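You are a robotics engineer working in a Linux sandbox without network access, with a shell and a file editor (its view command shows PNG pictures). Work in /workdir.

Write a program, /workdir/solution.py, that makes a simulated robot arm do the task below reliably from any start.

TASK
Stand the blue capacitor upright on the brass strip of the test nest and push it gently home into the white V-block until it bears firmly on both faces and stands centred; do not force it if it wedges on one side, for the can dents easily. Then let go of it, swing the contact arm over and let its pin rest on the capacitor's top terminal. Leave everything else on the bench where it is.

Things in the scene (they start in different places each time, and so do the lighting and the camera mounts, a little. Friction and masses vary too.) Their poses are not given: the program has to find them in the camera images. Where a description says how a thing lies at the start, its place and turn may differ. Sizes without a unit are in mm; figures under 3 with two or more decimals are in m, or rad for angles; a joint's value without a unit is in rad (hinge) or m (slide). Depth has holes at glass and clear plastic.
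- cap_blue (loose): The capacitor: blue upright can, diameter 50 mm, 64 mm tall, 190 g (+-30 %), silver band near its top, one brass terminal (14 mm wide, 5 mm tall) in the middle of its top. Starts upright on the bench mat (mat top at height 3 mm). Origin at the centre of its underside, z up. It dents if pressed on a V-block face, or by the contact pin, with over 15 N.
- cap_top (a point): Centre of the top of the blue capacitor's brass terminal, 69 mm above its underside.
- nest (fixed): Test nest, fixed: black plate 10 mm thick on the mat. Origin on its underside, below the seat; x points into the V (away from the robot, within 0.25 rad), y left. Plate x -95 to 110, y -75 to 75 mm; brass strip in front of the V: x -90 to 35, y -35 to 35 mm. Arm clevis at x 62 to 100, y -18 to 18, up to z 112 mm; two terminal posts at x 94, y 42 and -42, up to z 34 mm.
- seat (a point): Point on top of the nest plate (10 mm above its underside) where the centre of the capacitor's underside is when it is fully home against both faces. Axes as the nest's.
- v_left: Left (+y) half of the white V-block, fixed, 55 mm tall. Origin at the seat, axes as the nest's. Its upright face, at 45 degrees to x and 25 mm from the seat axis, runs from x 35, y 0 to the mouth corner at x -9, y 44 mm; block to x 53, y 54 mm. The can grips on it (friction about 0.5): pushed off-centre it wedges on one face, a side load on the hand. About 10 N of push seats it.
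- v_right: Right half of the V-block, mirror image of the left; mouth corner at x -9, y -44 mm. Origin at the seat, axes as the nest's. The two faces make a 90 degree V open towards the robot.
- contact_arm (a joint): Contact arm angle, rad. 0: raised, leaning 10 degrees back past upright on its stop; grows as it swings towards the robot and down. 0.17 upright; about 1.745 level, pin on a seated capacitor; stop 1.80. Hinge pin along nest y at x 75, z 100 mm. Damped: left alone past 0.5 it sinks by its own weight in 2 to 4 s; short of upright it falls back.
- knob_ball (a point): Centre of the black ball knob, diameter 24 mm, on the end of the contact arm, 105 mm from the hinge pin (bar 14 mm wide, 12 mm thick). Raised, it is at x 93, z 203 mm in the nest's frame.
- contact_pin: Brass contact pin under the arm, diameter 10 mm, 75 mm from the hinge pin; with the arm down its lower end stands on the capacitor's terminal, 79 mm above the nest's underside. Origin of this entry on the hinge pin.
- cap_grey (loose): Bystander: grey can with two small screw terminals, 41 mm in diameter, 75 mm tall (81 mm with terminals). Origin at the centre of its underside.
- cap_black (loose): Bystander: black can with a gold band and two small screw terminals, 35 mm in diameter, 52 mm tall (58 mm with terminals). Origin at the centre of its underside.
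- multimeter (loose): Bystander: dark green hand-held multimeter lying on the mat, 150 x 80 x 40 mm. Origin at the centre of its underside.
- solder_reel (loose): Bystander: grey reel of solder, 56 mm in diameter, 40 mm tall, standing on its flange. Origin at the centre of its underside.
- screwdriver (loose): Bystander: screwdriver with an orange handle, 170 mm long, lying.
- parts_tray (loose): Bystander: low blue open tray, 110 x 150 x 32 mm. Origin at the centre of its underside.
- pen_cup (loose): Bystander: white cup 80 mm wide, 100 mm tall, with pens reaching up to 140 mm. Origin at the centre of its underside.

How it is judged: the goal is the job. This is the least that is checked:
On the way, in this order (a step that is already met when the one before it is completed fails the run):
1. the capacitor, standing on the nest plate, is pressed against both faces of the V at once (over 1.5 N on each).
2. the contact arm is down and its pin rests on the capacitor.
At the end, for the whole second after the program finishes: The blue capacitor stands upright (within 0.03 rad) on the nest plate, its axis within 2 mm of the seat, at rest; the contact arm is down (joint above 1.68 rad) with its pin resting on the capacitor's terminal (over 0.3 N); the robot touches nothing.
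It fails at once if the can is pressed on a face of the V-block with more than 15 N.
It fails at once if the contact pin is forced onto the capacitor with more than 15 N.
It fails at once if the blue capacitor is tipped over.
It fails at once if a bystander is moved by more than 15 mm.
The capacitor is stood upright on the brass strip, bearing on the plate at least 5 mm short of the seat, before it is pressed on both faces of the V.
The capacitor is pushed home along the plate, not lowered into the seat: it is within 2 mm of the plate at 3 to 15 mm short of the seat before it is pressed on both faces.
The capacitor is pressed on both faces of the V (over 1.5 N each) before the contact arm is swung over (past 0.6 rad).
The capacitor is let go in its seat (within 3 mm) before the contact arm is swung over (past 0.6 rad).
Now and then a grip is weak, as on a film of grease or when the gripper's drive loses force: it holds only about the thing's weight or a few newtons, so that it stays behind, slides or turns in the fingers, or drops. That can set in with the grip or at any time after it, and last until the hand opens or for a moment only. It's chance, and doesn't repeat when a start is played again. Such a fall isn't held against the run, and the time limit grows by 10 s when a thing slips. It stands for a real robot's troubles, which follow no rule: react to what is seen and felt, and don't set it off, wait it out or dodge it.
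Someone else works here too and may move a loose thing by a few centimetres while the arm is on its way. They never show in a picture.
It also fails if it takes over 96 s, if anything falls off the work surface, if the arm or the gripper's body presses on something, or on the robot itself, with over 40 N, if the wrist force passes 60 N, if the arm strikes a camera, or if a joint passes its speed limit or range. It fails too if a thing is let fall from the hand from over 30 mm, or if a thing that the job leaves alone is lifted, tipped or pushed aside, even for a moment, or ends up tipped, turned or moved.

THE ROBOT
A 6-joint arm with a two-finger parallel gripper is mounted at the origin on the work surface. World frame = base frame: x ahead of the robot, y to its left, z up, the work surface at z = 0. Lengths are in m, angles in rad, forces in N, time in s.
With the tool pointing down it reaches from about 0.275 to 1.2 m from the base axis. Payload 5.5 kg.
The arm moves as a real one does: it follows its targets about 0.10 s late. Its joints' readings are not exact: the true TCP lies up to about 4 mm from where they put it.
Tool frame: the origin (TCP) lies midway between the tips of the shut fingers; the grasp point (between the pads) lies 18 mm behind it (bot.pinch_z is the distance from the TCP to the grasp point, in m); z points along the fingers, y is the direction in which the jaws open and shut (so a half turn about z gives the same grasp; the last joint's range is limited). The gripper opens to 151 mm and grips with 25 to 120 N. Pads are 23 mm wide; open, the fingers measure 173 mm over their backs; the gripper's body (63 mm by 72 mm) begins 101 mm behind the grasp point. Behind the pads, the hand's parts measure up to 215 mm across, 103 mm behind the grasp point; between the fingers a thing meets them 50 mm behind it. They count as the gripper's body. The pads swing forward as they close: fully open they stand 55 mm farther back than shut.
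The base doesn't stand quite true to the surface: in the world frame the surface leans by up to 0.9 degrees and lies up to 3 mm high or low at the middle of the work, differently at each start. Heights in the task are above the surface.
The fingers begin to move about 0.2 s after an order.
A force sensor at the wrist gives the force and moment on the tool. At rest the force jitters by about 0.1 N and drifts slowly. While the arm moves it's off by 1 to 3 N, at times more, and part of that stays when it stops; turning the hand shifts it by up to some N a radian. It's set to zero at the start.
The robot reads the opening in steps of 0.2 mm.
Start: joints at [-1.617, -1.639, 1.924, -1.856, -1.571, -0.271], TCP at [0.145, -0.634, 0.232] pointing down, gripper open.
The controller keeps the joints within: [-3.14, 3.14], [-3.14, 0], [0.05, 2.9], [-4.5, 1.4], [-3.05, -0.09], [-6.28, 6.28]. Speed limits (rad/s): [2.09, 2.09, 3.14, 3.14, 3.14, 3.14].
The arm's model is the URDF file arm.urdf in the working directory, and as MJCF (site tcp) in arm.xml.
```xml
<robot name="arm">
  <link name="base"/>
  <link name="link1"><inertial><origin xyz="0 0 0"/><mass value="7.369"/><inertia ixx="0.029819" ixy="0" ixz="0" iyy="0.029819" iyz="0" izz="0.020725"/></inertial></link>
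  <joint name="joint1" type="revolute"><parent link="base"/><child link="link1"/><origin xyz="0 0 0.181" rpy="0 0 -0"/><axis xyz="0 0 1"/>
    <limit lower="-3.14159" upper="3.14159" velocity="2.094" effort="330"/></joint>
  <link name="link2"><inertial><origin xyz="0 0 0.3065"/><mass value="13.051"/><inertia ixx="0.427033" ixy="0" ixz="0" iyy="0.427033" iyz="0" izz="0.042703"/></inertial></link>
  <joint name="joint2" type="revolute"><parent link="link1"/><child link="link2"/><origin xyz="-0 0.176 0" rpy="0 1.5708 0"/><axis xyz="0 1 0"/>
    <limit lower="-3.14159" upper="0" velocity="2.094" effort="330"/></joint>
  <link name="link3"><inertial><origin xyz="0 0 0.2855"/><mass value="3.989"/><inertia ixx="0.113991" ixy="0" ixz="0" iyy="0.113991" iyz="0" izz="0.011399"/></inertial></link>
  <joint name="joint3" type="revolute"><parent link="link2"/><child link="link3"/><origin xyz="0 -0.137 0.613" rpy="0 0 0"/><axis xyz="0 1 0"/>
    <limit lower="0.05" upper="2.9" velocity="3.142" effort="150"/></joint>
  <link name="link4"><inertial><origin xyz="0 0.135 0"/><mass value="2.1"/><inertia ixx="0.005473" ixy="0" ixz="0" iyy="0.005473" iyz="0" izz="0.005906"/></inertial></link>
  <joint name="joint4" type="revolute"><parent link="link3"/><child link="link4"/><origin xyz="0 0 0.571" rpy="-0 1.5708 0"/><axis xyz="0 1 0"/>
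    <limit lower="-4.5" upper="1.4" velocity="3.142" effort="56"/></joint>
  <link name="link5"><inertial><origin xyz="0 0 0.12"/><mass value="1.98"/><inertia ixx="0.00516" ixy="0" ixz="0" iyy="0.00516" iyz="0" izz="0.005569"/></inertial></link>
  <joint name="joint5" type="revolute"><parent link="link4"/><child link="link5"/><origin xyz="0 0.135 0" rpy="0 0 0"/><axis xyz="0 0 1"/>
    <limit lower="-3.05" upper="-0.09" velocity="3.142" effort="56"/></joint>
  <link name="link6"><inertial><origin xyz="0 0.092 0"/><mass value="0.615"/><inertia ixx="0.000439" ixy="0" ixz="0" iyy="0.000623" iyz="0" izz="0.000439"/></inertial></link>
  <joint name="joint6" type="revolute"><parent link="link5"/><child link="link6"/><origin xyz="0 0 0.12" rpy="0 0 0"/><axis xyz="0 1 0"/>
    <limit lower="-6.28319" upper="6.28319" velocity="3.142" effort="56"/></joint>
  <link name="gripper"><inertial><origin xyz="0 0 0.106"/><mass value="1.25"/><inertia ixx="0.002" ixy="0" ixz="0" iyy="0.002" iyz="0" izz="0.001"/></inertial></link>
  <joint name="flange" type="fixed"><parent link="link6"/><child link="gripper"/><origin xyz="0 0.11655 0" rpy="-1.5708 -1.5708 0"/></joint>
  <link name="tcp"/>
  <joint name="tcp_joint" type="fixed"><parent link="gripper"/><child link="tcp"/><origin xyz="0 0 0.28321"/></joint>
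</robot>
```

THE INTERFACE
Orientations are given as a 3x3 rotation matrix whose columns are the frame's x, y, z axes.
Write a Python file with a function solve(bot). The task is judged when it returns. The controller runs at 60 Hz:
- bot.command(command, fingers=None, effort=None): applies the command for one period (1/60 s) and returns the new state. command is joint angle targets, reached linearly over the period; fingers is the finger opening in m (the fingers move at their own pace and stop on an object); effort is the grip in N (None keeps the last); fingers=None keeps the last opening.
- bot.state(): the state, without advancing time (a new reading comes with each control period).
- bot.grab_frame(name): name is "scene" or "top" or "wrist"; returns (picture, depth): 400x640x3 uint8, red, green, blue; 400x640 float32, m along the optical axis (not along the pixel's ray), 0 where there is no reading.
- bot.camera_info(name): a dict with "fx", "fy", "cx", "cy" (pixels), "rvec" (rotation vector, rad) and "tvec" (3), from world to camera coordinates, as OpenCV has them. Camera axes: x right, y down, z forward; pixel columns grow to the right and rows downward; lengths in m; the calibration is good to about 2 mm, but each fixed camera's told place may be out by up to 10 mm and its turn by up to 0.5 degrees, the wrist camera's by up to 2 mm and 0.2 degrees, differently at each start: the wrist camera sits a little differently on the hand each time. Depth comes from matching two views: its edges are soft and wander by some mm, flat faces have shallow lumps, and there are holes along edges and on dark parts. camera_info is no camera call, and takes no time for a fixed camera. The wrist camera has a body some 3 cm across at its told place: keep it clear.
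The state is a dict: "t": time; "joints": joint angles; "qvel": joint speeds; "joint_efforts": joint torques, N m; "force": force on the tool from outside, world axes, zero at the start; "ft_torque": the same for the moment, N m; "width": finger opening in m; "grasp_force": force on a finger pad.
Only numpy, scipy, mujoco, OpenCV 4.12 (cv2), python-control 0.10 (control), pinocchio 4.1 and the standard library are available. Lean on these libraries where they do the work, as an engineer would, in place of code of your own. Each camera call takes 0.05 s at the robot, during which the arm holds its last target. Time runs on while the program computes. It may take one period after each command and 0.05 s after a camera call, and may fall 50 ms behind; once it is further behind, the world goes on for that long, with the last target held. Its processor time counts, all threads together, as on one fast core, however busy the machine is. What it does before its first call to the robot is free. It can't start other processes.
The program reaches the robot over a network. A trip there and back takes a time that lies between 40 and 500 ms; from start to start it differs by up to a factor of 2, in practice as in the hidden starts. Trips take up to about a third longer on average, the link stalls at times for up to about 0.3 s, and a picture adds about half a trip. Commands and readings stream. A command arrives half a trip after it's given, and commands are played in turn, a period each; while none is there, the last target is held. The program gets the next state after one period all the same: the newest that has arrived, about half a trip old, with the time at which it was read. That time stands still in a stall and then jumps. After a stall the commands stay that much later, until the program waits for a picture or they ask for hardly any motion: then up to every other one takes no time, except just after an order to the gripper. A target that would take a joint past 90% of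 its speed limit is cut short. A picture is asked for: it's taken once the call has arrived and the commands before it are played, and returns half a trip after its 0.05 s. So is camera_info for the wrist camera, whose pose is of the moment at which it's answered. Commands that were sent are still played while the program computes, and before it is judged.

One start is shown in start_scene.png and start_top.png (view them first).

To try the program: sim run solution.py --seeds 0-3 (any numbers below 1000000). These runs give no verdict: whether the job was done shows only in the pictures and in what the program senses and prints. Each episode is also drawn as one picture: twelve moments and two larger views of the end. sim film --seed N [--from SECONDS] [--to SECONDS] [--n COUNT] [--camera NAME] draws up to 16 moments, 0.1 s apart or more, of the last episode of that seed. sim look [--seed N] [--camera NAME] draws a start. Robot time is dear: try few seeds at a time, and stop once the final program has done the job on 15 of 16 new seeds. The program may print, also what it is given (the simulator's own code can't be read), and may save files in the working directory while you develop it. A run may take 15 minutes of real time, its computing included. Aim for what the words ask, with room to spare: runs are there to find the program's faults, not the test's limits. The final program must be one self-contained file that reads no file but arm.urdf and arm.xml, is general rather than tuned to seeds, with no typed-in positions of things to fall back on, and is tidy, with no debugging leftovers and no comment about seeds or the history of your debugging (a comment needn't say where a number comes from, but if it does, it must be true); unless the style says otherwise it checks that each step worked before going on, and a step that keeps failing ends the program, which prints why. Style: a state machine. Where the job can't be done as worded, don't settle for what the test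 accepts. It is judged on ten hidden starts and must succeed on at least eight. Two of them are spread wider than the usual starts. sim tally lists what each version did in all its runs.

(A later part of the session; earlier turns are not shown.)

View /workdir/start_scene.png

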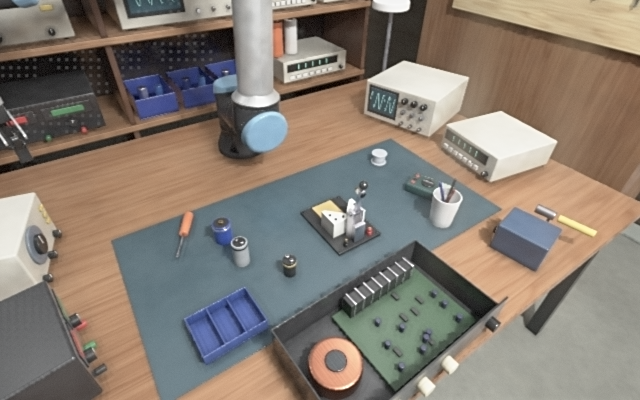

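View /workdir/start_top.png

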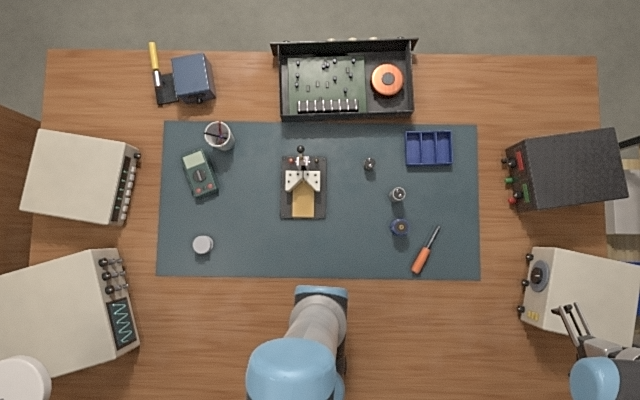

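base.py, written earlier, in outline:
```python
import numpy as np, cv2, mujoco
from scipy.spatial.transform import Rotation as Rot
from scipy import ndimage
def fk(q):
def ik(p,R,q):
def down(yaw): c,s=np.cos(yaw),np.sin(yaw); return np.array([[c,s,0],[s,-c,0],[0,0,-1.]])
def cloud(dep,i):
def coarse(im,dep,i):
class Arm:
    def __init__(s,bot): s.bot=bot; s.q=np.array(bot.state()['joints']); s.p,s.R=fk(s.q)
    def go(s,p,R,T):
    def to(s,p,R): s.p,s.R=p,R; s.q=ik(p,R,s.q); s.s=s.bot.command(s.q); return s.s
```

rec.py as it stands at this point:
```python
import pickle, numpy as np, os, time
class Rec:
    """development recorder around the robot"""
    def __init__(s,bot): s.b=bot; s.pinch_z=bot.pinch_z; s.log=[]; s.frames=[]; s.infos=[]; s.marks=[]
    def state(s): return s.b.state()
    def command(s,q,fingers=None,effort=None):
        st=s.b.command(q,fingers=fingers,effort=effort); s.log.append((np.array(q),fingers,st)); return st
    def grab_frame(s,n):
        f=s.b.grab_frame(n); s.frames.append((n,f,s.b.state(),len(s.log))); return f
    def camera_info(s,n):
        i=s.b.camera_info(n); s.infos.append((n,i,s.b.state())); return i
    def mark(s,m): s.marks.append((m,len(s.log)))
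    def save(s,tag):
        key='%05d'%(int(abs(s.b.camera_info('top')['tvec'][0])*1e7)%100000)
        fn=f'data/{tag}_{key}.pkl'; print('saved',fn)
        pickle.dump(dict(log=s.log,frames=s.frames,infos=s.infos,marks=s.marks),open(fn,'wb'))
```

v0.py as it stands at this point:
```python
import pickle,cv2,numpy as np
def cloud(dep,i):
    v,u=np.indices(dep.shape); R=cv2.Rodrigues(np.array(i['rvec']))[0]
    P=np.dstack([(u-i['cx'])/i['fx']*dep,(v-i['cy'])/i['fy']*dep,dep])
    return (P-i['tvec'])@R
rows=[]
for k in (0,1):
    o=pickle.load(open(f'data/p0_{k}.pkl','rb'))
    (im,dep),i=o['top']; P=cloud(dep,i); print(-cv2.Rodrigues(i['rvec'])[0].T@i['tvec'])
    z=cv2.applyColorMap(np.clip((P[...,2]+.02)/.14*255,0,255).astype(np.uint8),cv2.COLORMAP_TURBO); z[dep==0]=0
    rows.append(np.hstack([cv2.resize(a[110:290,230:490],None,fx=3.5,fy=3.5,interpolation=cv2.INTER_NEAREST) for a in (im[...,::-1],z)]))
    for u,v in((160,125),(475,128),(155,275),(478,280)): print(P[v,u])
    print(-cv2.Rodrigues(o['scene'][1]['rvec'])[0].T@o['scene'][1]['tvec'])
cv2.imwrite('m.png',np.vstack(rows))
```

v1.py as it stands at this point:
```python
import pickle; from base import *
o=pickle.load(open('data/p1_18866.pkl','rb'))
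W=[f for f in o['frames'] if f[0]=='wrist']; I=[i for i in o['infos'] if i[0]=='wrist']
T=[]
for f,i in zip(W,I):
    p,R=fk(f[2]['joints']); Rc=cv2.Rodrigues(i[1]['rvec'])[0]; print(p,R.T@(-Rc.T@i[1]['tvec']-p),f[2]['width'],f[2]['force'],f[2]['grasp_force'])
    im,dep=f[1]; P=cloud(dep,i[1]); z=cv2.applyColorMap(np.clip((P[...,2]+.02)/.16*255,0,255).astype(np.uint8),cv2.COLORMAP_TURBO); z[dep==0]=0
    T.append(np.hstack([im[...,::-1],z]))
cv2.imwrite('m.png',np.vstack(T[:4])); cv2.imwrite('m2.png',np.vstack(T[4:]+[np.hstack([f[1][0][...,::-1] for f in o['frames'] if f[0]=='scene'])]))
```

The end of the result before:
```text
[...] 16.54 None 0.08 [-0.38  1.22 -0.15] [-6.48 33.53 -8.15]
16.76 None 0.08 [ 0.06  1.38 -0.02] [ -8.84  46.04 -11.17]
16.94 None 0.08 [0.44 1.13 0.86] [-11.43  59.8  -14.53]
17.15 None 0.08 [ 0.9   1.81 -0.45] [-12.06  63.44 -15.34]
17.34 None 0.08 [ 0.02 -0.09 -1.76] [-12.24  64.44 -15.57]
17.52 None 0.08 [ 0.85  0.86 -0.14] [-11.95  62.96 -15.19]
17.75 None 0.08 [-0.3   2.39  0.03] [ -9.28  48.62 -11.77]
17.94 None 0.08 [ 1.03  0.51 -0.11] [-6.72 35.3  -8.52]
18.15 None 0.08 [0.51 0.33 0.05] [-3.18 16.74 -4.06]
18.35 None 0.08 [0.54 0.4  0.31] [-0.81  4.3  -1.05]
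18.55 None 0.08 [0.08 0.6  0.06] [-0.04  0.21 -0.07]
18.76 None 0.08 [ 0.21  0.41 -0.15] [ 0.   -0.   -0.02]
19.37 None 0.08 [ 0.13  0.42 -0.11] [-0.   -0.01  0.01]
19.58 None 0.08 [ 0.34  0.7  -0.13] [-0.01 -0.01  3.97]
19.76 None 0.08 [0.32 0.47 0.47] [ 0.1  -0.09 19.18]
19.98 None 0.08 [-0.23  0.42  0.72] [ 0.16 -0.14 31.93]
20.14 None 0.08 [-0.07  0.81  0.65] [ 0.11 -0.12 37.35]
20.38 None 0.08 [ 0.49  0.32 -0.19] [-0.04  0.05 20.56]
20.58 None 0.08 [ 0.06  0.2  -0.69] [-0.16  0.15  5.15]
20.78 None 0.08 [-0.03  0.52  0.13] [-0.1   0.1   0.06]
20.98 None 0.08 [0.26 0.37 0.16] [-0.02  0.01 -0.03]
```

```bash
cd /workdir; cat > solution.py <<'E'
"""Seat the blue capacitor in the test nest and lower the contact arm on to it.

The can is carried low over the mat in a deep grip and stood on the brass strip.
Fingers round the can do not fit into the V, so it is pushed home from behind
with the shut fingertips, under force control.  The contact arm is then nudged
past its tipping point and sinks on to the terminal by its own weight.

Units are m, rad, N and s.  `Job` is the state machine; each of its states does
one step, checks it, and returns the next state.
"""
from collections import Counter, deque
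from dataclasses import dataclass

import cv2
import mujoco
import numpy as np
from scipy import ndimage, optimize
from scipy.spatial.transform import Rotation

RATE = 60

# The capacitor.
CAN_RADIUS, CAN_HEIGHT = 0.025, 0.064
TERMINAL_RADIUS, TERMINAL_HEIGHT = 0.007, 0.005

# The nest, in its own frame: origin on the mat below the seat, x into the V.
PLATE_X, PLATE_Y, PLATE_TOP = (-0.095, 0.110), 0.075, 0.010
V_TOP, V_MOUTH, V_BACK, V_SIDE, V_APEX = 0.065, -0.009, 0.053, 0.054, 0.0354
HINGE = np.array([0.075, 0.0, 0.100])
ARM_LENGTH, ARM_HALF_THICKNESS, KNOB_RADIUS = 0.105, 0.006, 0.012
ARM_UPRIGHT, ARM_LEVEL = 0.175, 1.745

# The hand.
PAD_HALF_WIDTH = 0.0115
OPENING, GRIP_FORCE = 0.078, 50.0
GRIP_DEPTH = 0.040          # TCP below the can's top

# The way the job is done; heights are above the mat.
TRAVEL_HEIGHT = 0.260       # TCP, clear of the raised knob
CARRY_HEIGHT = 0.022        # the can's underside: a can that slips lands upright
CARRY_CLEARANCE = 0.048     # from the can's axis to other things
GATE_X, STAND_X = -0.062, -0.036    # where the can is carried to, and stood
PUSH_HEIGHT = 0.034         # fingertips, below the can's centre of mass
PUSH_LEAN = 0.045           # so that only the fingertips touch the can
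SEAT_FORCE, WEDGE_FORCE, ABORT_FORCE = 9.5, 4.0, 13.0
SEAT_TOLERANCE = 0.0013
SWING_ANGLE = 0.95


class Failure(Exception):
    """The job cannot go on; the message says why."""


# ---------------------------------------------------------------- geometry

def unit(v):
    return v / np.linalg.norm(v)


def angle_between(a, b):
    return float(np.arccos(np.clip(a @ b, -1.0, 1.0)))


def axes(up, yaw):
    """Rotation with its z axis along `up` and its x axis heading along `yaw`."""
    y = unit(np.cross(up, [np.cos(yaw), np.sin(yaw), 0.0]))
    return np.column_stack([np.cross(y, up), y, up])


def hand_axes(up, yaw):
    """Tool pointing against `up`, its camera on the side that `yaw` heads to."""
    return axes(up, yaw) * [1.0, -1.0, -1.0]


@dataclass
class Frame:
    origin: np.ndarray
    rot: np.ndarray

    def world(self, local):
        return np.asarray(local) @ self.rot.T + self.origin

    def local(self, world):
        return (np.asarray(world) - self.origin) @ self.rot

    @property
    def up(self):
        return self.rot[:, 2]

    @property
    def yaw(self):
        return float(np.arctan2(self.rot[1, 0], self.rot[0, 0]))


@dataclass
class Plane:
    """z = a x + b y + c."""
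    coef: np.ndarray

    @classmethod
    def fit(cls, points, tolerances, keep=None):
        """Least squares, repeated on the points within each tolerance in turn."""
        design = np.column_stack([points[:, :2], np.ones(len(points))])
        keep = slice(None) if keep is None else keep
        for tolerance in (*tolerances, np.inf):
            coef = np.linalg.lstsq(design[keep], points[keep, 2], rcond=None)[0]
            keep = np.abs(design @ coef - points[:, 2]) < tolerance
        return cls(coef)

    @property
    def up(self):
        return unit(np.array([-self.coef[0], -self.coef[1], 1.0]))

    def height(self, points):
        return points[..., 2] - points[..., :2] @ self.coef[:2] - self.coef[2]

    def point(self, xy, height=0.0):
        return np.array([xy[0], xy[1], xy[:2] @ self.coef[:2] + self.coef[2] + height])


@dataclass
class Can:
    top: np.ndarray         # centre of the lid, at the foot of the terminal
    axis: np.ndarray

    @property
    def bottom(self):
        return self.top - CAN_HEIGHT * self.axis


def plate_distance(nest, points):
    """Horizontal distance from the plate's outline; negative on the plate."""
    local = nest.local(points)
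    dx = np.maximum(PLATE_X[0] - local[..., 0], local[..., 0] - PLATE_X[1])
    dy = np.abs(local[..., 1]) - PLATE_Y
    return np.hypot(np.maximum(dx, 0), np.maximum(dy, 0)) + np.minimum(np.maximum(dx, dy), 0)


def in_v_block(x, y):
    y = np.abs(y)
    return (x > V_MOUTH) & (x < V_BACK) & (y < V_SIDE) & (x + y > V_APEX)


# -------------------------------------------------------------- perception

class View:
    """One picture, with its points in the world and their heights above the mat."""

    def __init__(self, picture, depth, info, hand=None):
        self.rgb = picture.astype(np.float32)
        self.focal = np.array([info["fx"], info["fy"]])
        self.centre = np.array([info["cx"], info["cy"]])
        rot = Rotation.from_rotvec(info["rvec"]).as_matrix().T
        self.camera = Frame(-rot @ np.asarray(info["tvec"]), rot)
        self.hand = hand
        self.depth = depth
        rows, cols = np.indices(depth.shape, dtype=np.float32)
        rays = np.dstack([(cols - info["cx"]) / info["fx"], (rows - info["cy"]) / info["fy"],
                          np.ones_like(rows)])
        self.points = self.camera.world((rays * depth[..., None]).reshape(-1, 3)).reshape(rays.shape)
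        self.valid = depth > 0
        self.mat = self._fit_mat()
        self.height = np.where(self.valid, self.mat.height(self.points), 0.0)

    def _fit_mat(self):
        """The plane that holds most of the low points within the arm's work area."""
        points = self.points[::4, ::4][self.valid[::4, ::4]]
        points = points[(np.abs(points[:, 2]) < 0.035) & Bench.covers(points)]
        if len(points) < 200:
            raise Failure("the camera does not see the bench")
        tolerance = 0.0012 if self.hand else 0.004
        design = np.column_stack([points[:, :2], np.ones(len(points))])
        triples = np.random.default_rng(0).integers(len(points), size=(80, 3))
        planes = (np.linalg.pinv(design[triples]) @ points[triples, 2:])[..., 0]
        planes = planes[np.argsort(np.hypot(planes[:, 0], planes[:, 1]))[:40]]
        near = np.abs(planes @ design.T - points[:, 2]) < tolerance
        return Plane.fit(points, [tolerance] * 3, near[near.sum(axis=1).argmax()])

    def project(self, points):
        local = self.camera.local(points)
        return local[..., :2] / local[..., 2:] * self.focal + self.centre

    def sample(self, image, points):
        """Values of `image` where `points` appear; NaN outside the picture."""
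        pixels = self.project(points)
        return ndimage.map_coordinates(image, [pixels[..., 1], pixels[..., 0]], order=1, cval=np.nan)

    def intersect(self, pixel, point, normal):
        ray = self.camera.rot @ np.append((pixel - self.centre) / self.focal, 1.0)
        return self.camera.origin + ray * ((point - self.camera.origin) @ normal) / (ray @ normal)

    def blue(self):
        r, g, b = self.rgb.transpose(2, 0, 1)
        return (b > 1.2 * r + 3) & (b > 1.17 * g + 3)

    def brass(self):
        r, g, b = self.rgb.transpose(2, 0, 1)
        return (r > 1.25 * b + 8) & (g > 1.1 * b + 4) & (g > 0.62 * r)


def blobs(mask, min_pixels):
    """The connected regions of `mask`, each as (rows, columns)."""
    labels, _ = ndimage.label(mask)
    for index, box in enumerate(ndimage.find_objects(labels), 1):
        rows, cols = np.nonzero(labels[box] == index)
        if len(rows) >= min_pixels:
            yield rows + box[0].start, cols + box[1].start


def spot_can(view):
    """Rough place of the can in an overhead view: the bluest blob of its size."""
    blue = view.blue()
    best, best_score = None, 0.04
    raised = (view.height > 0.045) & (view.height < 0.095) & Bench.covers(view.points)
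    for blob in blobs(raised, 40):
        area = np.sum(view.depth[blob] ** 2) / view.focal.prod()
        if 0.6 < area / (np.pi * CAN_RADIUS ** 2) < 1.8 and blue[blob].mean() > best_score:
            best, best_score = np.median(view.points[blob], axis=0), blue[blob].mean()
    return best


def spot_nest(view):
    """Rough frame of the nest in an overhead view, by matching its relief."""
    cell, half = 0.004, 30
    xs, ys = (np.arange(*span, cell) for span in Bench.AREA)
    relief = np.zeros((len(xs), len(ys)), np.float32)
    seen = np.zeros_like(relief)
    use = view.valid & Bench.covers(view.points)
    cells = tuple(((view.points[use][:, :2] - [xs[0], ys[0]]) / cell).astype(int).T)
    np.maximum.at(relief, cells, np.clip(view.height[use], 0.0, V_TOP))
    seen[cells] = 1.0
    relief = np.where(seen > 0, relief, cv2.blur(relief, (3, 3)) / np.maximum(cv2.blur(seen, (3, 3)), 0.1))

    u, v = np.mgrid[-half:half + 1, -half:half + 1] * cell
    best = (0.0, None, None)
    for yaw in np.arange(-0.5, 0.51, 0.05):
        x, y = u * np.cos(yaw) + v * np.sin(yaw), v * np.cos(yaw) - u * np.sin(yaw)
        model = PLATE_TOP * ((x > PLATE_X[0]) & (x < PLATE_X[1]) & (np.abs(y) < PLATE_Y))
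        model[in_v_block(x, y) | ((x > 0.062) & (x < 0.1) & (np.abs(y) < 0.018))] = V_TOP
        scores = cv2.matchTemplate(relief, model.astype(np.float32), cv2.TM_CCOEFF_NORMED)
        _, score, _, (col, row) = cv2.minMaxLoc(scores)
        if score > best[0]:
            best = (score, np.array([xs[row + half], ys[col + half]]) + cell / 2, yaw)
    score, xy, yaw = best
    return Frame(view.mat.point(xy), axes(view.mat.up, yaw)) if score > 0.65 else None


def moved(nest, mat, dx, dy, dyaw):
    return Frame(mat.point(nest.world([dx, dy, 0.0])), axes(mat.up, nest.yaw + dyaw))


def find_nest(view, guess):
    """Frame of the nest in a wrist view, from the V-block's top as depth shows it."""
    local = guess.local(view.points[::2, ::2])
    top = (np.abs(view.height[::2, ::2] - V_TOP) < 0.005) & (np.abs(local[..., 1]) < V_SIDE + 0.03)
    top &= (local[..., 0] > V_MOUTH - 0.03) & (local[..., 0] < V_BACK + 0.03)
    regions = [local[blob][:, :2] for blob in blobs(top, 200)]
    if not regions:
        return None
    (cx, cy), size, degrees = cv2.minAreaRect(np.vstack(regions).astype(np.float32))
    turn = np.radians(degrees if size[0] < size[1] else degrees + 90)
    turn = (turn + np.pi / 2) % np.pi - np.pi / 2
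    if np.abs(np.sort(size) - [V_BACK - V_MOUTH, 2 * V_SIDE]).max() > 0.008:
        return None
    middle = (V_BACK + V_MOUTH) / 2
    rough = moved(guess, view.mat, cx - middle * np.cos(turn), cy - middle * np.sin(turn), turn)
    return refine_nest(view, rough)


def refine_nest(view, nest):
    """Fit a nearly right nest frame to the outer edges of the white block's top."""
    edges = []      # x, y and the outward normal
    for side in (-1, 1):
        edges += [(x, side * V_SIDE, 0, side) for x in np.linspace(V_MOUTH + 0.004, V_BACK - 0.004, 24)]
        edges += [(V_BACK, side * y, 1, 0) for y in np.linspace(0.024, V_SIDE - 0.004, 14)]
        edges += [(V_MOUTH, side * y, -1, 0) for y in np.linspace(0.047, V_SIDE - 0.003, 8)]
    x, y, nx, ny = np.array(edges).T
    across = np.arange(-0.005, 0.00501, 0.0002)
    whiteness = view.rgb.min(axis=2)
    for _ in range(2):
        probes = np.dstack([x[:, None] + nx[:, None] * across, y[:, None] + ny[:, None] * across,
                            np.full((len(x), len(across)), V_TOP)])
        profiles = view.sample(whiteness, nest.world(probes))
        drop = np.nan_to_num(-ndimage.gaussian_filter1d(profiles, 2.5, axis=1, order=1))
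        found = drop.max(axis=1) > 1.5
        design = np.column_stack([nx, ny, x * ny - y * nx, np.ones(len(x))])[found]
        offsets = across[drop.argmax(axis=1)][found]
        if found.sum() < len(x) / 2 or np.linalg.matrix_rank(design) < 4:
            return None
        fit = optimize.least_squares(lambda p: design @ p - offsets, np.zeros(4), jac=lambda p: design,
                                     loss="soft_l1", f_scale=0.0002)
        nest = moved(nest, view.mat, *fit.x[:3])
    return nest if np.median(np.abs(fit.fun)) < 0.0006 else None


def find_can(view):
    """The can in a wrist view: a brass terminal on a flat lid with a blue rim."""
    blue = view.blue()
    for blob in blobs(view.brass() & (view.height > 0.045), 25):
        middle = np.median(view.points[blob], axis=0)
        pixel_size = np.median(view.depth[blob]) / view.focal[0]
        hull = cv2.moments(cv2.convexHull(np.column_stack(blob[::-1]).astype(np.int32)))
        if not 0.5 < hull["m00"] * pixel_size ** 2 / (np.pi * TERMINAL_RADIUS ** 2) < 1.8:
            continue
        pixel = np.array([hull["m10"], hull["m01"]]) / hull["m00"]
        reach = 1.5 * CAN_RADIUS / pixel_size
        window = tuple(slice(max(int(c - reach), 0), int(c + reach)) for c in pixel[::-1])
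        points = view.points[window]
        distance = np.where(view.valid[window], np.linalg.norm(points - middle, axis=2), np.inf)
        lid = points[(distance > 0.011) & (distance < 0.021)]
        rim = blue[window][(distance > 0.021) & (distance < 0.029)]
        if len(lid) < 100 or rim.sum() < 15:
            continue
        plane = Plane.fit(lid, [0.003, 0.0015])
        half_way = plane.up * TERMINAL_HEIGHT / 2
        return Can(view.intersect(pixel, plane.point(middle) + half_way, plane.up) - half_way, plane.up)
    return None


def contact_arm_angle(view, nest):
    """Angle of the contact arm from the upper face of its bar; None if unseen."""
    local = nest.local(view.points[view.valid & (view.height > 0.088)]) - HINGE
    radius = np.hypot(local[:, 0], local[:, 2])
    bar = (np.abs(local[:, 1]) < 0.004) & (radius > 0.04) & (radius < 0.088)
    if bar.sum() < 20:
        return None
    lean = np.arctan2(-local[bar, 0], local[bar, 2]) + np.arcsin(ARM_HALF_THICKNESS / radius[bar])
    return float(np.median(lean)) + ARM_UPRIGHT


class Bench:
    """Height map of everything on the bench but the can, and routes across it."""

    AREA = ((0.24, 0.84), (-0.56, 0.56))    # the part of the bench in front of the robot
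    CELL = 0.005

    @classmethod
    def covers(cls, points):
        (x0, x1), (y0, y1) = cls.AREA
        return (points[..., 0] > x0) & (points[..., 0] < x1) & (points[..., 1] > y0) & (points[..., 1] < y1)

    def __init__(self):
        self.xy = np.dstack(np.meshgrid(*(np.arange(*span, self.CELL) + self.CELL / 2 for span in self.AREA),
                                        indexing="ij"))
        self.heights = np.zeros(self.xy.shape[:2])

    def cell(self, xy):
        index = ((np.asarray(xy)[..., :2] - self.xy[0, 0]) / self.CELL).round().astype(int)
        index = np.clip(index, 0, np.array(self.heights.shape) - 1)
        return index[..., 0], index[..., 1]

    def update(self, view, nest, can_xy, shift=(0.0, 0.0, 0.0)):
        """Overwrite the cells that `view` shows, leaving out the hand, plate and can."""
        step = 2 if view.hand else 1
        smooth = ndimage.maximum_filter(view.depth, 3) - ndimage.minimum_filter(view.depth, 3) < 0.02
        use = (view.valid & smooth)[::step, ::step]
        points, heights = view.points[::step, ::step][use] + shift, view.height[::step, ::step][use]
        keep = self.covers(points)
        if view.hand:
            x, y, z = view.hand.local(points).T
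            keep &= ~((np.abs(x) < 0.045) & (np.abs(y) < 0.11) & (z < -0.035))
            keep &= ~((np.abs(x) < 0.022) & (np.abs(y) < 0.056) & (z < 0.006))
        points, heights = points[keep], heights[keep]
        flat = np.where(plate_distance(nest, points) < 0.008, PLATE_TOP + 0.008, 0.005 if view.hand else 0.012)
        heights[heights < flat] = 0.0
        cells = self.cell(points)
        self.heights[cells] = 0.0
        np.maximum.at(self.heights, cells, heights)
        self.heights[ndimage.convolve((self.heights > 0).astype(int), np.ones((3, 3), int)) < 3] = 0.0
        self.heights[np.linalg.norm(self.xy - can_xy[:2], axis=2) < CAN_RADIUS + 0.011] = 0.0

    def grasp_yaw(self, xy, preferred):
        """The hand's heading nearest `preferred` that leaves the open fingers room."""
        tall = self.heights > 0.015
        around, heights = self.xy[tall] - xy[:2], self.heights[tall]
        span = np.where(heights > 0.058, 0.060, 0.050)      # the fingers widen towards the knuckles
        best = (-np.inf, None, None)
        for turn in np.arange(-1.6, 1.61, 0.1):
            x, y = np.abs(around @ axes(np.array([0.0, 0.0, 1.0]), preferred + turn)[:2, :2]).T
            gaps = np.hypot(np.maximum(x - 0.014, 0), np.maximum(y - span, 0))
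            room = gaps.min(initial=0.022)
            best = max(best, (room - 0.003 * abs(turn), preferred + turn, room))
        return best[1] if best[2] > 0.004 else None

    def route(self, start, goal):
        """Next waypoint on the way to `goal`, and the height of what is in the way to it.

        The route is straight or has one bend, and goes round things if it can.
        """
        start, goal = start[:2], goal[:2]
        clearance = ndimage.distance_transform_edt(self.heights == 0) * self.CELL
        bends = np.vstack([goal, self.xy[::3, ::3].reshape(-1, 2)])
        bends = bends[(np.linalg.norm(bends - start, axis=1) > 0.02) | (bends == goal).all(axis=1)]
        bends = bends[np.linalg.norm(bends, axis=1) > min(0.33, np.linalg.norm(goal) - 0.001)]
        share = np.linspace(0.0, 1.0, 60)[:, None, None]
        out, on = start + share * (bends - start), bends + share * (goal - bends)
        room = np.minimum(clearance[self.cell(out)].min(axis=0), clearance[self.cell(on)].min(axis=0))
        length = np.linalg.norm(bends - start, axis=1) + np.linalg.norm(goal - bends, axis=1)
        cost = length + 8.0 * np.maximum(CARRY_CLEARANCE + 0.012 - room, 0.0)
        cost[0] -= 0.02
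        cost[room < min(CARRY_CLEARANCE, clearance[self.cell(start)] - 0.002)] = np.inf
        if np.isfinite(cost.min()):
            return bends[cost.argmin()], 0.0
        reach = 2 * int(CARRY_CLEARANCE / self.CELL) + 1
        return goal, ndimage.maximum_filter(self.heights, reach)[self.cell(out[:, 0])].max()


# ------------------------------------------------------------------- robot

class Robot:
    """Cartesian moves, the gripper, the force sensor and the cameras."""

    def __init__(self, bot):
        self.bot = bot
        self.model = mujoco.MjModel.from_xml_path("arm.xml")
        self.data = mujoco.MjData(self.model)
        self.state = bot.state()
        self.joints = np.array(self.state["joints"])
        self.target = self._forward(self.joints)
        self.forces = deque([np.array(self.state["force"])], maxlen=15)
        self.fingers = None

    def _forward(self, joints):
        self.data.qpos[:] = joints
        mujoco.mj_kinematics(self.model, self.data)
        site = self.data.site("tcp")
        return Frame(site.xpos.copy(), site.xmat.reshape(3, 3).copy())

    def _inverse(self, pose):
        joints, jacobian = self.joints.copy(), np.zeros((6, 6))
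        for _ in range(20):
            now = self._forward(joints)
            error = np.append(pose.origin - now.origin, Rotation.from_matrix(pose.rot @ now.rot.T).as_rotvec())
            if np.abs(error).max() < 1e-6:
                limits = self.model.jnt_range
                if np.all((joints > limits[:, 0] + 0.02) & (joints < limits[:, 1] - 0.02)):
                    return joints
                break
            mujoco.mj_comPos(self.model, self.data)
            mujoco.mj_jacSite(self.model, self.data, jacobian[:3], jacobian[3:], self.data.site("tcp").id)
            joints += np.linalg.solve(jacobian, error)
        raise Failure(f"{pose.origin.round(3)} is out of reach")

    @property
    def pose(self):
        """Where the joints' readings put the tool."""
        return self._forward(self.state["joints"])

    @property
    def width(self):
        return self.state["width"]

    def force(self, samples=3):
        return np.mean(list(self.forces)[-samples:], axis=0)

    def step(self, origin=None, rot=None):
        """One control period.  Returns whether it brought a new reading."""
        if origin is not None:
            self.target = Frame(origin, self.target.rot if rot is None else rot)
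            self.joints = self._inverse(self.target)
        before = self.state["t"]
        self.state = self.bot.command(self.joints, fingers=self.fingers, effort=GRIP_FORCE)
        fresh = self.state["t"] > before
        if fresh:
            self.forces.append(np.array(self.state["force"]))
        return fresh

    def wait(self, seconds):
        end = self.state["t"] + seconds
        while self.state["t"] < end:
            self.step()

    def settle(self):
        """Wait until the arm has caught up with its target."""
        for _ in range(RATE):
            if self.step() and np.abs(self.state["joints"] - self.joints).max() < 3e-4:
                return

    def tare(self):
        """The force reading with the arm at rest."""
        self.settle()
        self.wait(0.25)
        return self.force(12)

    def move(self, origin, rot=None, speed=0.35, stop=None):
        """Smooth straight move at up to `speed`.  Returns False if `stop()` cut it short."""
        start = self.target
        turn = Rotation.from_matrix((start.rot if rot is None else rot) @ start.rot.T).as_rotvec()
        distance, angle = np.linalg.norm(origin - start.origin), np.linalg.norm(turn)
        duration = max(1.5 * distance / speed, np.sqrt(6 * distance / 1.0), 1.5 * angle / 1.2,
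                       np.sqrt(6 * angle / 4.0), 0.1)
        for share in np.linspace(0.0, 1.0, int(duration * RATE) + 2)[1:]:
            share = share ** 2 * (3 - 2 * share)
            self.step(start.origin + share * (origin - start.origin),
                      Rotation.from_rotvec(share * turn).as_matrix() @ start.rot)
            if stop and stop():
                return False
        return True

    def move_guarded(self, origin, rot=None, speed=0.05, limit=6.0, stop=None):
        """As `move`, but backs off and returns False on meeting a force over `limit`."""
        rest = self.force(10)
        start = self.target.origin

        def struck():
            return np.linalg.norm(self.force() - rest) > limit

        if self.move(origin, rot, speed, lambda: struck() or (stop is not None and stop())):
            self.settle()
            if not struck():
                return True
        if struck():
            here = self.pose.origin
            back = start - here
            self.step((self.target.origin + here) / 2)
            self.move(here + back * min(1.0, 0.002 / max(np.linalg.norm(back), 1e-9)))
        self.settle()
        return False

    def touch(self, direction, reach, force, speed=0.003):
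        """Creep along `direction` until `force` resists.  Returns whether it did."""
        rest, start = self.tare(), self.target.origin
        for _ in range(int((2 * reach / speed + 1) * RATE)):
            if (rest - self.force()) @ direction > force:
                self.move(start + direction * ((self.pose.origin - start) @ direction))
                return True
            travelled = (self.target.origin - start) @ direction
            lead = (self.target.origin - self.pose.origin) @ direction
            advance = travelled < reach and lead < 0.3 * speed
            self.step(self.target.origin + advance * direction * speed / RATE)
        return False

    def set_fingers(self, opening):
        """Open or shut the fingers and wait until they have stopped."""
        self.fingers = opening
        self.wait(0.5)
        for _ in range(25):
            before = self.width
            self.wait(0.1)
            if abs(self.width - before) < 0.0003:
                return

    def look(self, camera):
        self.settle()
        picture, depth = self.bot.grab_frame(camera)
        info = self.bot.camera_info(camera)
        self.state = self.bot.state()
        return View(picture, depth, info, self.pose if camera == "wrist" else None)


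# ----------------------------------------------------------- state machine

class Job:
    """The states of the job, in their usual order.  Each returns the next, or None."""

    RETRIES = 4

    def __init__(self, bot):
        self.robot = Robot(bot)
        self.home = self.robot.target
        self.bench = Bench()
        self.retries = Counter()
        self.overhead = None    # overhead view, with the nest and can as it shows them
        self.mat = None
        self.nest = None
        self.can = None
        self.grip = None        # the can in the tool's frame, as it was grasped

    def run(self):
        state = self.survey
        while state:
            print(f"{self.robot.state['t']:5.1f} s  {state.__name__}")
            state = state()

    def retry(self, state, reason):
        self.retries[reason] += 1
        if self.retries[reason] > self.RETRIES:
            raise Failure(f"{reason}, {self.retries[reason]} times")
        print(f"         {reason}")
        return state

    # Helpers shared by the states.

    def rise(self, height):
        here = self.robot.target.origin
        if self.mat.height(here) < height - 0.002:
            self.robot.move(self.mat.point(here, height))

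    def travel(self, origin, rot):
        """Go to a pose by way of the travel height."""
        self.rise(TRAVEL_HEIGHT)
        self.robot.move(self.mat.point(origin, TRAVEL_HEIGHT), rot, speed=0.5)
        self.robot.move(origin)

    def look(self):
        view = self.robot.look("wrist")
        self.mat = view.mat
        return view

    def nest_hand(self, lean=0.0):
        """The tool square to the nest, its fingertips leading into the V by `lean`."""
        return hand_axes(self.nest.rot @ [-np.sin(lean), 0.0, np.cos(lean)], self.nest.yaw)

    def look_at_nest(self):
        """Measure the nest and the can in one picture, so that the camera's errors cancel."""
        view = self.look()
        nest, can = refine_nest(view, self.nest), find_can(view)
        self.nest, self.can = nest or self.nest, can or self.can
        return can

    def on_strip(self, can):
        """Whether the can stands on the strip, in line with the V."""
        x, y, z = self.nest.local(can.top)
        return (-0.066 < x < 0.003 and abs(y) < 0.004 and abs(z - PLATE_TOP - CAN_HEIGHT) < 0.003
                and angle_between(can.axis, self.nest.up) < 0.07)

    def dropped(self):
        return abs(self.robot.width - 2 * CAN_RADIUS) > 0.004

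    def slipped(self, can):
        """Whether the can, as just seen, has left the place in the hand where it was grasped."""
        if can is None or self.dropped():
            return True
        hand = self.robot.pose
        return (np.linalg.norm(hand.local(can.top) - self.grip.top) > 0.004
                or angle_between(can.axis @ hand.rot, self.grip.axis) > 0.08)

    def move_can(self, bottom, speed, limit=6.0):
        """Take the held can's underside to `bottom`, the hand turning square to the nest."""
        rot = self.nest_hand()
        return self.robot.move_guarded(bottom - rot @ self.grip.bottom, rot, speed, limit, self.dropped)

    # The states.

    def survey(self):
        """Find the nest and the can roughly, from above."""
        self.robot.fingers = OPENING
        view = self.robot.look("top")
        nest, can = spot_nest(view), spot_can(view)
        if nest is None or can is None:
            return self.retry(self.survey, f"the top camera shows no {'nest' if nest is None else 'blue can'}")
        self.overhead, self.mat, self.nest = (view, nest, can), view.mat, nest
        self.rise(TRAVEL_HEIGHT + 0.03)
        return self.locate_nest

    def locate_nest(self):
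        """Measure the nest from close by, and line the overhead view up with it."""
        overhead, rough_nest, rough_can = self.overhead
        self.travel(self.nest.world([-0.045, 0.0, 0.15]), self.nest_hand())
        view = self.look()
        nest = find_nest(view, self.nest)
        if nest is None:
            return self.retry(self.go_home, "the wrist camera shows no V-block")
        shift = nest.origin - rough_nest.origin
        self.nest, self.can = nest, Can(rough_can + shift, nest.up)
        self.bench.update(overhead, nest, self.can.top, shift)
        self.bench.update(view, nest, self.can.top)
        self.travel(self.mat.point(self.can.top, 0.20), self.nest_hand())
        return self.locate_can

    def go_home(self):
        """Get out of the top camera's way."""
        self.rise(TRAVEL_HEIGHT + 0.03)
        self.robot.move(self.mat.point(self.home.origin, TRAVEL_HEIGHT + 0.03), self.home.rot, speed=0.5)
        return self.survey

    def locate_can(self):
        """Find the can below the empty hand and decide what it needs."""
        view = self.look()
        can = find_can(view)
        if can is None:
            if self.mat.height(self.robot.target.origin) > TRAVEL_HEIGHT - 0.01:
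                return self.retry(self.go_home, "no upright blue can near where it was last seen")
            self.rise(TRAVEL_HEIGHT)
            return self.locate_can
        self.can = can
        self.bench.update(view, self.nest, can.top)
        return self.get_behind if self.on_strip(can) else self.approach

    def approach(self):
        """Bring the open fingers just above the can, and see that nothing has moved meanwhile."""
        can = self.can
        yaw = self.bench.grasp_yaw(can.top, self.nest.yaw)
        if yaw is None:
            return self.retry(self.locate_can, "no room for the fingers round the can")
        leaning = angle_between(can.axis, self.mat.up) > 0.07
        up = can.axis if leaning else self.mat.up
        above = can.top + 0.028 * up
        self.robot.move(np.append(above[:2], max(above[2], self.robot.target.origin[2])), hand_axes(up, yaw))
        self.robot.move(above, speed=0.2)
        view = self.look()
        seen = find_can(view)
        if seen is None:
            self.rise(0.20)
            return self.retry(self.locate_can, "lost sight of the can")
        self.can = seen
        self.bench.update(view, self.nest, seen.top)
        best_yaw = self.bench.grasp_yaw(seen.top, yaw)
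        if np.linalg.norm(seen.top - can.top) > 0.005 or best_yaw is None or abs(best_yaw - yaw) > 0.35:
            self.rise(0.12)
            return self.retry(self.approach, "something was moved")
        return self.grasp

    def grasp(self):
        """Lower the fingers round the can and close them."""
        down = self.robot.target.rot[:, 2]
        self.robot.move(self.can.top - 0.020 * down)
        if not self.robot.move_guarded(self.can.top + GRIP_DEPTH * down, speed=0.07):
            return self.retry(self.release, "the fingers met something on the way down")
        can = find_can(self.look())
        if can is None or np.linalg.norm(can.top - self.can.top) > 0.005:
            return self.retry(self.release, "the can is not between the fingers")
        self.robot.set_fingers(0.0)
        can = find_can(self.look())
        if can is None or self.dropped():
            return self.retry(self.release, "the grasp missed")
        hand = self.robot.pose
        self.grip = Can(hand.local(can.top), np.array([0.0, 0.0, -1.0]))
        self.can = can
        return self.lift

    def lift(self):
        height = max(CARRY_HEIGHT, self.mat.height(self.can.bottom) + 0.012)
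        rot = hand_axes(self.mat.up, self.robot.target.yaw)
        self.robot.move(self.mat.point(self.can.bottom, height) - rot @ self.grip.bottom, rot, speed=0.06)
        return self.carry

    def carry(self):
        """One leg of the way to the strip, after a look at the grip and the way ahead."""
        view = self.look()
        can = find_can(view)
        self.can = can or self.can
        if self.slipped(can):
            return self.retry(self.put_down, "the can slipped")
        self.bench.update(view, self.nest, can.top)
        here, gate = self.robot.target.world(self.grip.bottom), self.nest.world([GATE_X, 0.0, CARRY_HEIGHT])
        x, y, _ = self.nest.local(here)
        if GATE_X - 0.005 < x < STAND_X + 0.005 and abs(y) < 0.005:
            return self.stand

        waypoint, obstacle = self.bench.route(here, gate)
        height = max(CARRY_HEIGHT, obstacle + 0.015)
        if self.mat.height(here) < height - 0.005:
            self.robot.move(self.robot.target.origin + (height - self.mat.height(here)) * self.mat.up, speed=0.1)
            return self.carry
        leg = np.linspace(here, self.mat.point(waypoint, height), 100)
        length = np.linalg.norm(leg - here, axis=1)
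        over_plate = plate_distance(self.nest, leg) < CAN_RADIUS + 0.012
        crossing = over_plate[length < 0.02].any()
        if not crossing and obstacle == 0.0:
            # A can that has slid down would strike the plate's edge: stop short of it and look again.
            leg = leg[~np.maximum.accumulate(over_plate) & (length <= length[-1] / np.ceil(length[-1] / 0.16))]
        if not self.move_can(leg[-1], 0.07 if crossing else 0.13):
            return self.retry(self.put_down, "the can slipped or struck something")
        return self.carry

    def stand(self):
        """Line the can up with the V and lower it on to the strip."""
        for height in (CARRY_HEIGHT - 0.004, PLATE_TOP + 0.002):
            if not self.move_can(self.nest.world([STAND_X, 0.0, height]), 0.05):
                return self.retry(self.put_down, "the can slipped or struck something")
            can = self.look_at_nest()
            if self.slipped(can):
                return self.retry(self.put_down, "the can slipped")
            self.grip.top = self.robot.pose.local(can.top)
        if not self.robot.touch(-self.nest.up, 0.006, 2.5):
            return self.retry(self.put_down, "the can did not meet the strip")
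        return self.release

    def put_down(self):
        """After a slip: lower the can, if it is still in the fingers, on to what is below."""
        can = find_can(self.look())
        if can is None or self.dropped():
            return self.release
        self.can = can
        tilt = angle_between(can.axis, self.mat.up)
        floor = PLATE_TOP if plate_distance(self.nest, can.bottom) < CAN_RADIUS else 0.0
        gap = self.mat.height(can.bottom) - CAN_RADIUS * np.sin(tilt) - floor
        if gap > 0.003:
            self.robot.move_guarded(self.robot.target.origin - (gap - 0.002) * self.mat.up, speed=0.04)
        if gap > 0.001:
            self.robot.touch(-self.mat.up, 0.004, 2.5)
        return self.release

    def release(self):
        """Open the hand and draw it up off the can."""
        self.robot.set_fingers(OPENING)
        hand = self.robot.target
        self.robot.move(hand.world([0.0, 0.0, -0.075]), speed=0.15)
        self.robot.move(self.robot.target.origin, hand_axes(self.mat.up, hand.yaw))
        return self.locate_can

    def behind_can(self, gap):
        """TCP of the shut fingers, `gap` behind the can."""
        x, y, _ = self.nest.local(self.can.top)
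        return self.nest.world([x - CAN_RADIUS - PAD_HALF_WIDTH - gap, y, PUSH_HEIGHT])

    def get_behind(self):
        """Shut the fingers and bring them down behind the can."""
        self.robot.fingers = 0.0
        start = self.behind_can(0.009)
        self.robot.move(self.mat.point(start, 0.105), self.nest_hand(PUSH_LEAN))
        self.robot.set_fingers(0.0)
        if self.robot.width > 0.003:
            raise Failure("the fingers do not shut")
        can = self.look_at_nest()
        if can is None or not self.on_strip(can) or np.linalg.norm(self.behind_can(0.009) - start) > 0.004:
            self.robot.set_fingers(OPENING)
            return self.retry(self.locate_can, "the can is not where it was stood")
        if not self.robot.move_guarded(self.behind_can(0.009), speed=0.09):
            return self.retry(self.release, "the fingers met something behind the can")
        return self.slide

    def slide(self):
        """Slide the can along the strip until it is just short of the V's faces."""
        forward = self.nest.rot[:, 0]
        advance = 0.009 - 0.006 - self.nest.local(self.can.top)[0]
        for speed in (0.025, 0.008):
            if advance > 0.0005 and not self.robot.move_guarded(self.robot.target.origin + advance * forward,
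                                                                speed=speed, limit=5.0):
                return self.retry(self.back_off, "the can stuck on its way into the V")
            can = self.look_at_nest()
            if can is None or not self.on_strip(can):
                return self.retry(self.back_off, "the can strayed on its way into the V")
            x, y, _ = self.nest.local(can.top)
            print("DBG slide", x, y)
            advance = -x - abs(y) - 0.001
        self.robot.move(self.robot.target.origin - 0.0004 * forward)
        return self.press

    def press(self):
        """Push the can home, giving way to any side load instead of forcing it."""
        robot, rot = self.robot, self.nest.rot
        rest, start = robot.tare(), robot.target.origin
        deadline, firm, stale = robot.state["t"] + 14.0, 0, 0
        while robot.state["t"] < deadline:
            fx, side, _ = (robot.force() - rest) @ rot
            push = -fx
            if np.hypot(push, side) > ABORT_FORCE or np.linalg.norm(robot.target.origin - start) > 0.014:
                break
            # One face alone pushes back with a side load of at least a third of the push.
            wedged = abs(side) > 0.3 + 0.15 * push
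            firm = firm + (stale == 0) if push > SEAT_FORCE - 1.0 and not wedged else 0
            if firm > 0.3 * RATE:
                print("DBG press", push, side, (robot.target.origin - start) @ rot)
                robot.move(robot.target.origin - 0.001 * rot[:, 0], speed=0.003)
                return self.back_off
            forward = np.clip(0.00008 * ((WEDGE_FORCE if wedged else SEAT_FORCE) - push), -0.001, 0.0008)
            sideways = np.clip(0.0003 * side, -0.001, 0.001)
            velocity = rot @ [forward, sideways, -0.05 * forward] if stale < 4 else np.zeros(3)
            stale = 0 if robot.step(robot.target.origin + velocity / RATE) else stale + 1
        robot.move(robot.target.origin - 0.002 * rot[:, 0])
        self.retries["unpressed"] = 1
        return self.retry(self.back_off, "the can did not bear on both faces")

    def back_off(self):
        """Take the fingers off the can."""
        self.robot.move(self.robot.target.origin - 0.008 * self.nest.rot[:, 0], speed=0.04)
        self.rise(0.105)
        return self.check_seat

    def check_seat(self):
        can = self.look_at_nest()
        print("DBG seat", self.nest.local(can.top), angle_between(can.axis, self.nest.up))
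        if can is None or np.linalg.norm(self.nest.local(can.top)[:2]) > SEAT_TOLERANCE:
            self.robot.set_fingers(OPENING)
            return self.retry(self.locate_can, "the can is not in its seat")
        return self.swing

    def swing(self):
        """Push the knob over from behind, with the shut fingertips, until the arm sinks by itself."""
        def fingertip(angle, gap=0.0):
            lean = angle - ARM_UPRIGHT
            knob = HINGE + ARM_LENGTH * np.array([-np.sin(lean), 0.0, np.cos(lean)])
            return self.nest.world(knob + [KNOB_RADIUS + PAD_HALF_WIDTH + gap, 0.0, -0.007])

        robot = self.robot
        self.travel(fingertip(0.0, 0.010) + 0.035 * self.nest.up, self.nest_hand())
        free = robot.move_guarded(fingertip(0.0, 0.010), speed=0.06)
        rest = robot.force(10)
        for angle in np.linspace(-0.1, SWING_ANGLE, int(2.5 * RATE)):
            free = free and np.linalg.norm(robot.force() - rest) < 8.0
            if not free:
                break
            robot.step(fingertip(max(angle, 0.0), max(-angle, 0.0) * 0.1))
        robot.move(robot.target.origin + self.nest.rot @ [0.010, 0.0, 0.015], speed=0.1)
        self.travel(self.nest.world([-0.03, 0.0, TRAVEL_HEIGHT]), self.nest_hand())
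        return self.check_arm

    def check_arm(self):
        """Watch the arm sink until it lies still, level on the terminal."""
        previous = None
        for _ in range(12):
            angle = contact_arm_angle(self.look(), self.nest)
            print("DBG arm", self.robot.state["t"], angle)
            if angle is None or angle < 0.4:
                return self.retry(self.swing, "the contact arm did not come over")
            if previous is not None and abs(angle - previous) < 0.01:
                if abs(angle - ARM_LEVEL) > 0.04:
                    raise Failure(f"the contact arm stopped at {angle:.2f} rad, not on the terminal")
                return None
            previous = angle
            self.robot.wait(0.5)
        raise Failure("the contact arm does not come to rest")


def solve(bot):
    try:
        Job(bot).run()
        print("Done: the capacitor is seated and the pin rests on its terminal.")
    except Failure as failure:
        print(f"Stopped: {failure}.")
E
cat > t1.py <<'E'
import pickle,time; from solution import *
np.set_printoptions(precision=4,suppress=True)
for k in (0,1):
    o=pickle.load(open(f'data/p0_{k}.pkl','rb')); (im,dep),i=o['top']; t=time.time(); v=View(im,dep,i); t1=time.time(); n=spot_nest(v); t2=time.time(); print(n.origin,n.yaw,spot_can(v),v.mat.coef,t1-t,t2-t1)
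import base
o=pickle.load(open('data/p1_18866.pkl','rb'))
v=View(*o['frames'][0][1],o['infos'][0][1]); n0=spot_nest(v)
W=[f for f in o['frames'] if f[0]=='wrist']; I=[i for i in o['infos'] if i[0]=='wrist']
for f,i in zip(W,I):
    t=time.time(); v=View(*f[1],i[1],Frame(*base.fk(f[2]['joints']))); t1=time.time(); n=find_nest(v,n0); t2=time.time(); c=find_can(v); t3=time.time()
    print(v.mat.coef,n and (n.origin,n.yaw),c, c and v.mat.height(c.top),round(t1-t,3),round(t2-t1,3),round(t3-t2,3))
    if n:
        l=n.local(v.points); print('  Vtop',np.median(l[in_v_block(l[...,0]-.003,l[...,1])&(l[...,2]>.05)][:,2]),'strip',np.median(l[(abs(l[...,0]+.04)<.03)&(abs(l[...,1])<.03)&(l[...,2]<.03)][:,2]))
E
python t1.py
```

```text
[ 0.522   0.07   -0.0063] 0.250140981355688 [ 0.5275 -0.2716  0.0552] [-0.016   0.0064  0.0016] 0.06801366806030273 0.09499144554138184
[0.514  0.098  0.0127] -0.24995484894184877 None [-0.0052  0.008   0.0146] 0.053620338439941406 0.07823729515075684
[-0.0051 -0.0004  0.0074] (array([0.5288, 0.0611, 0.0047]), 0.21890966869062942) None None 0.121 0.121 0.061
  Vtop 0.0694661866631862 strip 0.010176306169450781
[-0.005  -0.0002  0.0072] (array([0.528 , 0.061 , 0.0046]), 0.21885927102824776) None None 0.076 0.028 0.006
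  Vtop 0.06537578912217613 strip 0.010301540727357485
[-0.0045 -0.0003  0.007 ] (array([0.5281, 0.061 , 0.0046]), 0.22001741534571723) None None 0.084 0.064 0.04
  Vtop 0.0652263322956382 strip 0.010246600496229512
[-0.0047 -0.0003  0.0071] (array([0.528 , 0.061 , 0.0046]), 0.21998383379913736) None None 0.084 0.054 0.031
  Vtop 0.06529143353684135 strip 0.010257612213096486
[-0.005  -0.0003  0.0072] (array([0.528 , 0.061 , 0.0046]), 0.21904470282385277) None None 0.095 0.099 0.033
  Vtop 0.06532339037297903 strip 0.010261583838045131
[-0.0057 -0.0044  0.0068] None Can(top=array([ 0.5359, -0.2826,  0.0695]), axis=array([ 0.0072, -0.0008,  1.    ])) 0.06448644731105015 0.062 0.019 0.058
[-0.0056 -0.0045  0.0067] None Can(top=array([ 0.5352, -0.2824,  0.0694]), axis=array([0.0028, 0.0052, 1.    ])) 0.06446005149113326 0.09 0.011 0.042
```

```bash
cd /workdir; cat > t2.py <<'E'
import pickle,time,glob; from solution import *
np.set_printoptions(precision=3,suppress=True)
for k in (0,1):
    o=pickle.load(open(f'data/p0_{k}.pkl','rb')); (im,dep),i=o['top']; view=View(im,dep,i)
    raised = (view.height > 0.045) & (view.height < 0.095) & Bench.covers(view.points)
    for blob in blobs(raised, 40):
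        area = np.sum(view.depth[blob] ** 2) / view.focal.prod()/(np.pi*.025**2); c=view.rgb[blob]
        print(np.median(view.points[blob],0),round(area,2),np.median(view.height[blob]).round(3),view.blue()[blob].mean().round(2),np.percentile((c[:,2]-c[:,:2].max(1))/(c.max(1)+10),[50,75,90]),view.brass()[blob].mean().round(2))
E
python t2.py
```

```text
[ 0.809 -0.034  0.055] 7.16 0.066 0.0 [-0.094 -0.062 -0.032] 0.03
[0.74  0.309 0.063] 1.72 0.072 0.0 [-0.104 -0.072 -0.054] 0.01
[ 0.611 -0.157  0.066] 0.69 0.075 0.0 [-0.063 -0.041 -0.026] 0.0
[0.556 0.044 0.058] 1.17 0.065 0.0 [-0.109 -0.095 -0.085] 0.0
[0.545 0.109 0.057] 1.23 0.063 0.0 [-0.109 -0.096 -0.085] 0.03
[ 0.548 -0.363  0.044] 0.43 0.053 0.0 [-0.09  -0.058 -0.043] 0.0
[ 0.527 -0.272  0.055] 0.93 0.064 0.04 [0.    0.08  0.118] 0.18
[ 0.81  -0.041  0.076] 6.74 0.067 0.0 [-0.082 -0.042 -0.014] 0.01
[0.708 0.365 0.088] 1.17 0.074 0.0 [-0.075 -0.061 -0.04 ] 0.0
[0.671 0.316 0.088] 0.47 0.074 0.0 [-0.043 -0.035 -0.028] 0.0
[ 0.637 -0.195  0.063] 0.33 0.053 0.0 [-0.076 -0.049 -0.034] 0.0
[0.541 0.093 0.076] 2.33 0.064 0.0 [-0.093 -0.081 -0.072] 0.01
[ 0.54  -0.189  0.075] 0.95 0.065 0.01 [0.06  0.118 0.135] 0.18
[ 0.445 -0.176  0.084] 0.64 0.073 0.0 [-0.048 -0.027 -0.017] 0.0
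```

```bash
cd /workdir; python - <<'E'
s=open('solution.py').read()
s=s.replace('''    def blue(self):
        r, g, b = self.rgb.transpose(2, 0, 1)
        return (b > 1.2 * r + 3) & (b > 1.17 * g + 3)
''','''    def blueness(self, where):
        r, g, b = np.moveaxis(self.rgb[where], -1, 0)
        return (b - np.maximum(r, g)) / (b + 10)
''')
s=s.replace('''    blue = view.blue()
    best, best_score = None, 0.04
''','''    best, best_score = None, 0.02
''')
s=s.replace('''        if 0.6 < area / (np.pi * CAN_RADIUS ** 2) < 1.8 and blue[blob].mean() > best_score:
            best, best_score = np.median(view.points[blob], axis=0), blue[blob].mean()
''','''        score = np.percentile(view.blueness(blob), 90)
        if 0.55 < area / (np.pi * CAN_RADIUS ** 2) < 2.0 and score > best_score:
            best, best_score = np.median(view.points[blob], axis=0), score
''')
s=s.replace('''    blue = view.blue()
    for blob''','''    for blob''')
s=s.replace("rim = blue[window][(distance > 0.021) & (distance < 0.029)]","rim = view.blueness(window)[(distance > 0.021) & (distance < 0.029)] > 0.08")
open('solution.py','w').write(s)
E
cat > dev.py <<'E'
import sys; sys.path.insert(0,'.')
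import traceback, numpy as np, solution; from rec import Rec
def solve(bot):
    np.set_printoptions(precision=4,suppress=True)
    r=Rec(bot)
    def pr(*a):
        print(*a); r.mark(' '.join(map(str,a)))
    solution.print=pr
    try: solution.solve(r)
    except Exception: print(traceback.format_exc())
    r.save('d')
E
python t1.py | head -3; sim run dev.py --seeds 1
```

```text
[ 0.522   0.07   -0.0063] 0.250140981355688 [ 0.5275 -0.2716  0.0552] [-0.016   0.0064  0.0016] 0.06411218643188477 0.07418227195739746
[0.514  0.098  0.0127] -0.24995484894184877 [ 0.5401 -0.1887  0.075 ] [-0.0052  0.008   0.0146] 0.05225348472595215 0.07860302925109863
[-0.0051 -0.0004  0.0074] (array([0.5288, 0.0611, 0.0047]), 0.21890966869062942) None None 0.044 0.041 0.015
seed 1: ran (64.19 s, 0.14 s of it while the program computed)
  peaks (forces smoothed over 0.04 s; joint_speed as a share of its limit): {'wrist_N': 11.55, 'joint_speed': 0.55}
  printed:
      0.0 s  survey
      0.8 s  locate_nest
      7.7 s  locate_can
      8.5 s  approach
     10.3 s  grasp
     14.8 s  lift
     15.3 s  carry
     17.6 s  carry
     19.4 s  carry
     20.6 s  carry
     23.4 s  carry
     24.6 s  carry
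     25.0 s  stand
             the can slipped
     26.5 s  put_down
     27.0 s  release
     28.6 s  locate_can
     29.3 s  get_behind
     32.3 s  slide
    DBG slide -0.005940600853898517 0.0020395438940806706
    DBG slide -0.0031256244712387807 0.002016461076702538
     36.7 s  press
             the can did not bear on both faces
     51.3 s  back_off
     52.3 s  check_seat
    DBG seat [-0.0001 -0.0001  0.0745] 0.001724144032951009
     53.1 s  swing
     61.0 s  check_arm
    DBG arm 61.8083 1.740251560452815
    DBG arm 62.75 1.740429094377885
    Done: the capacitor is seated and the pin rests on its terminal.
    saved data/d_18866.pkl
seed 1 drawn, picture: /workdir/pics/film_4_1.png
1 run
```

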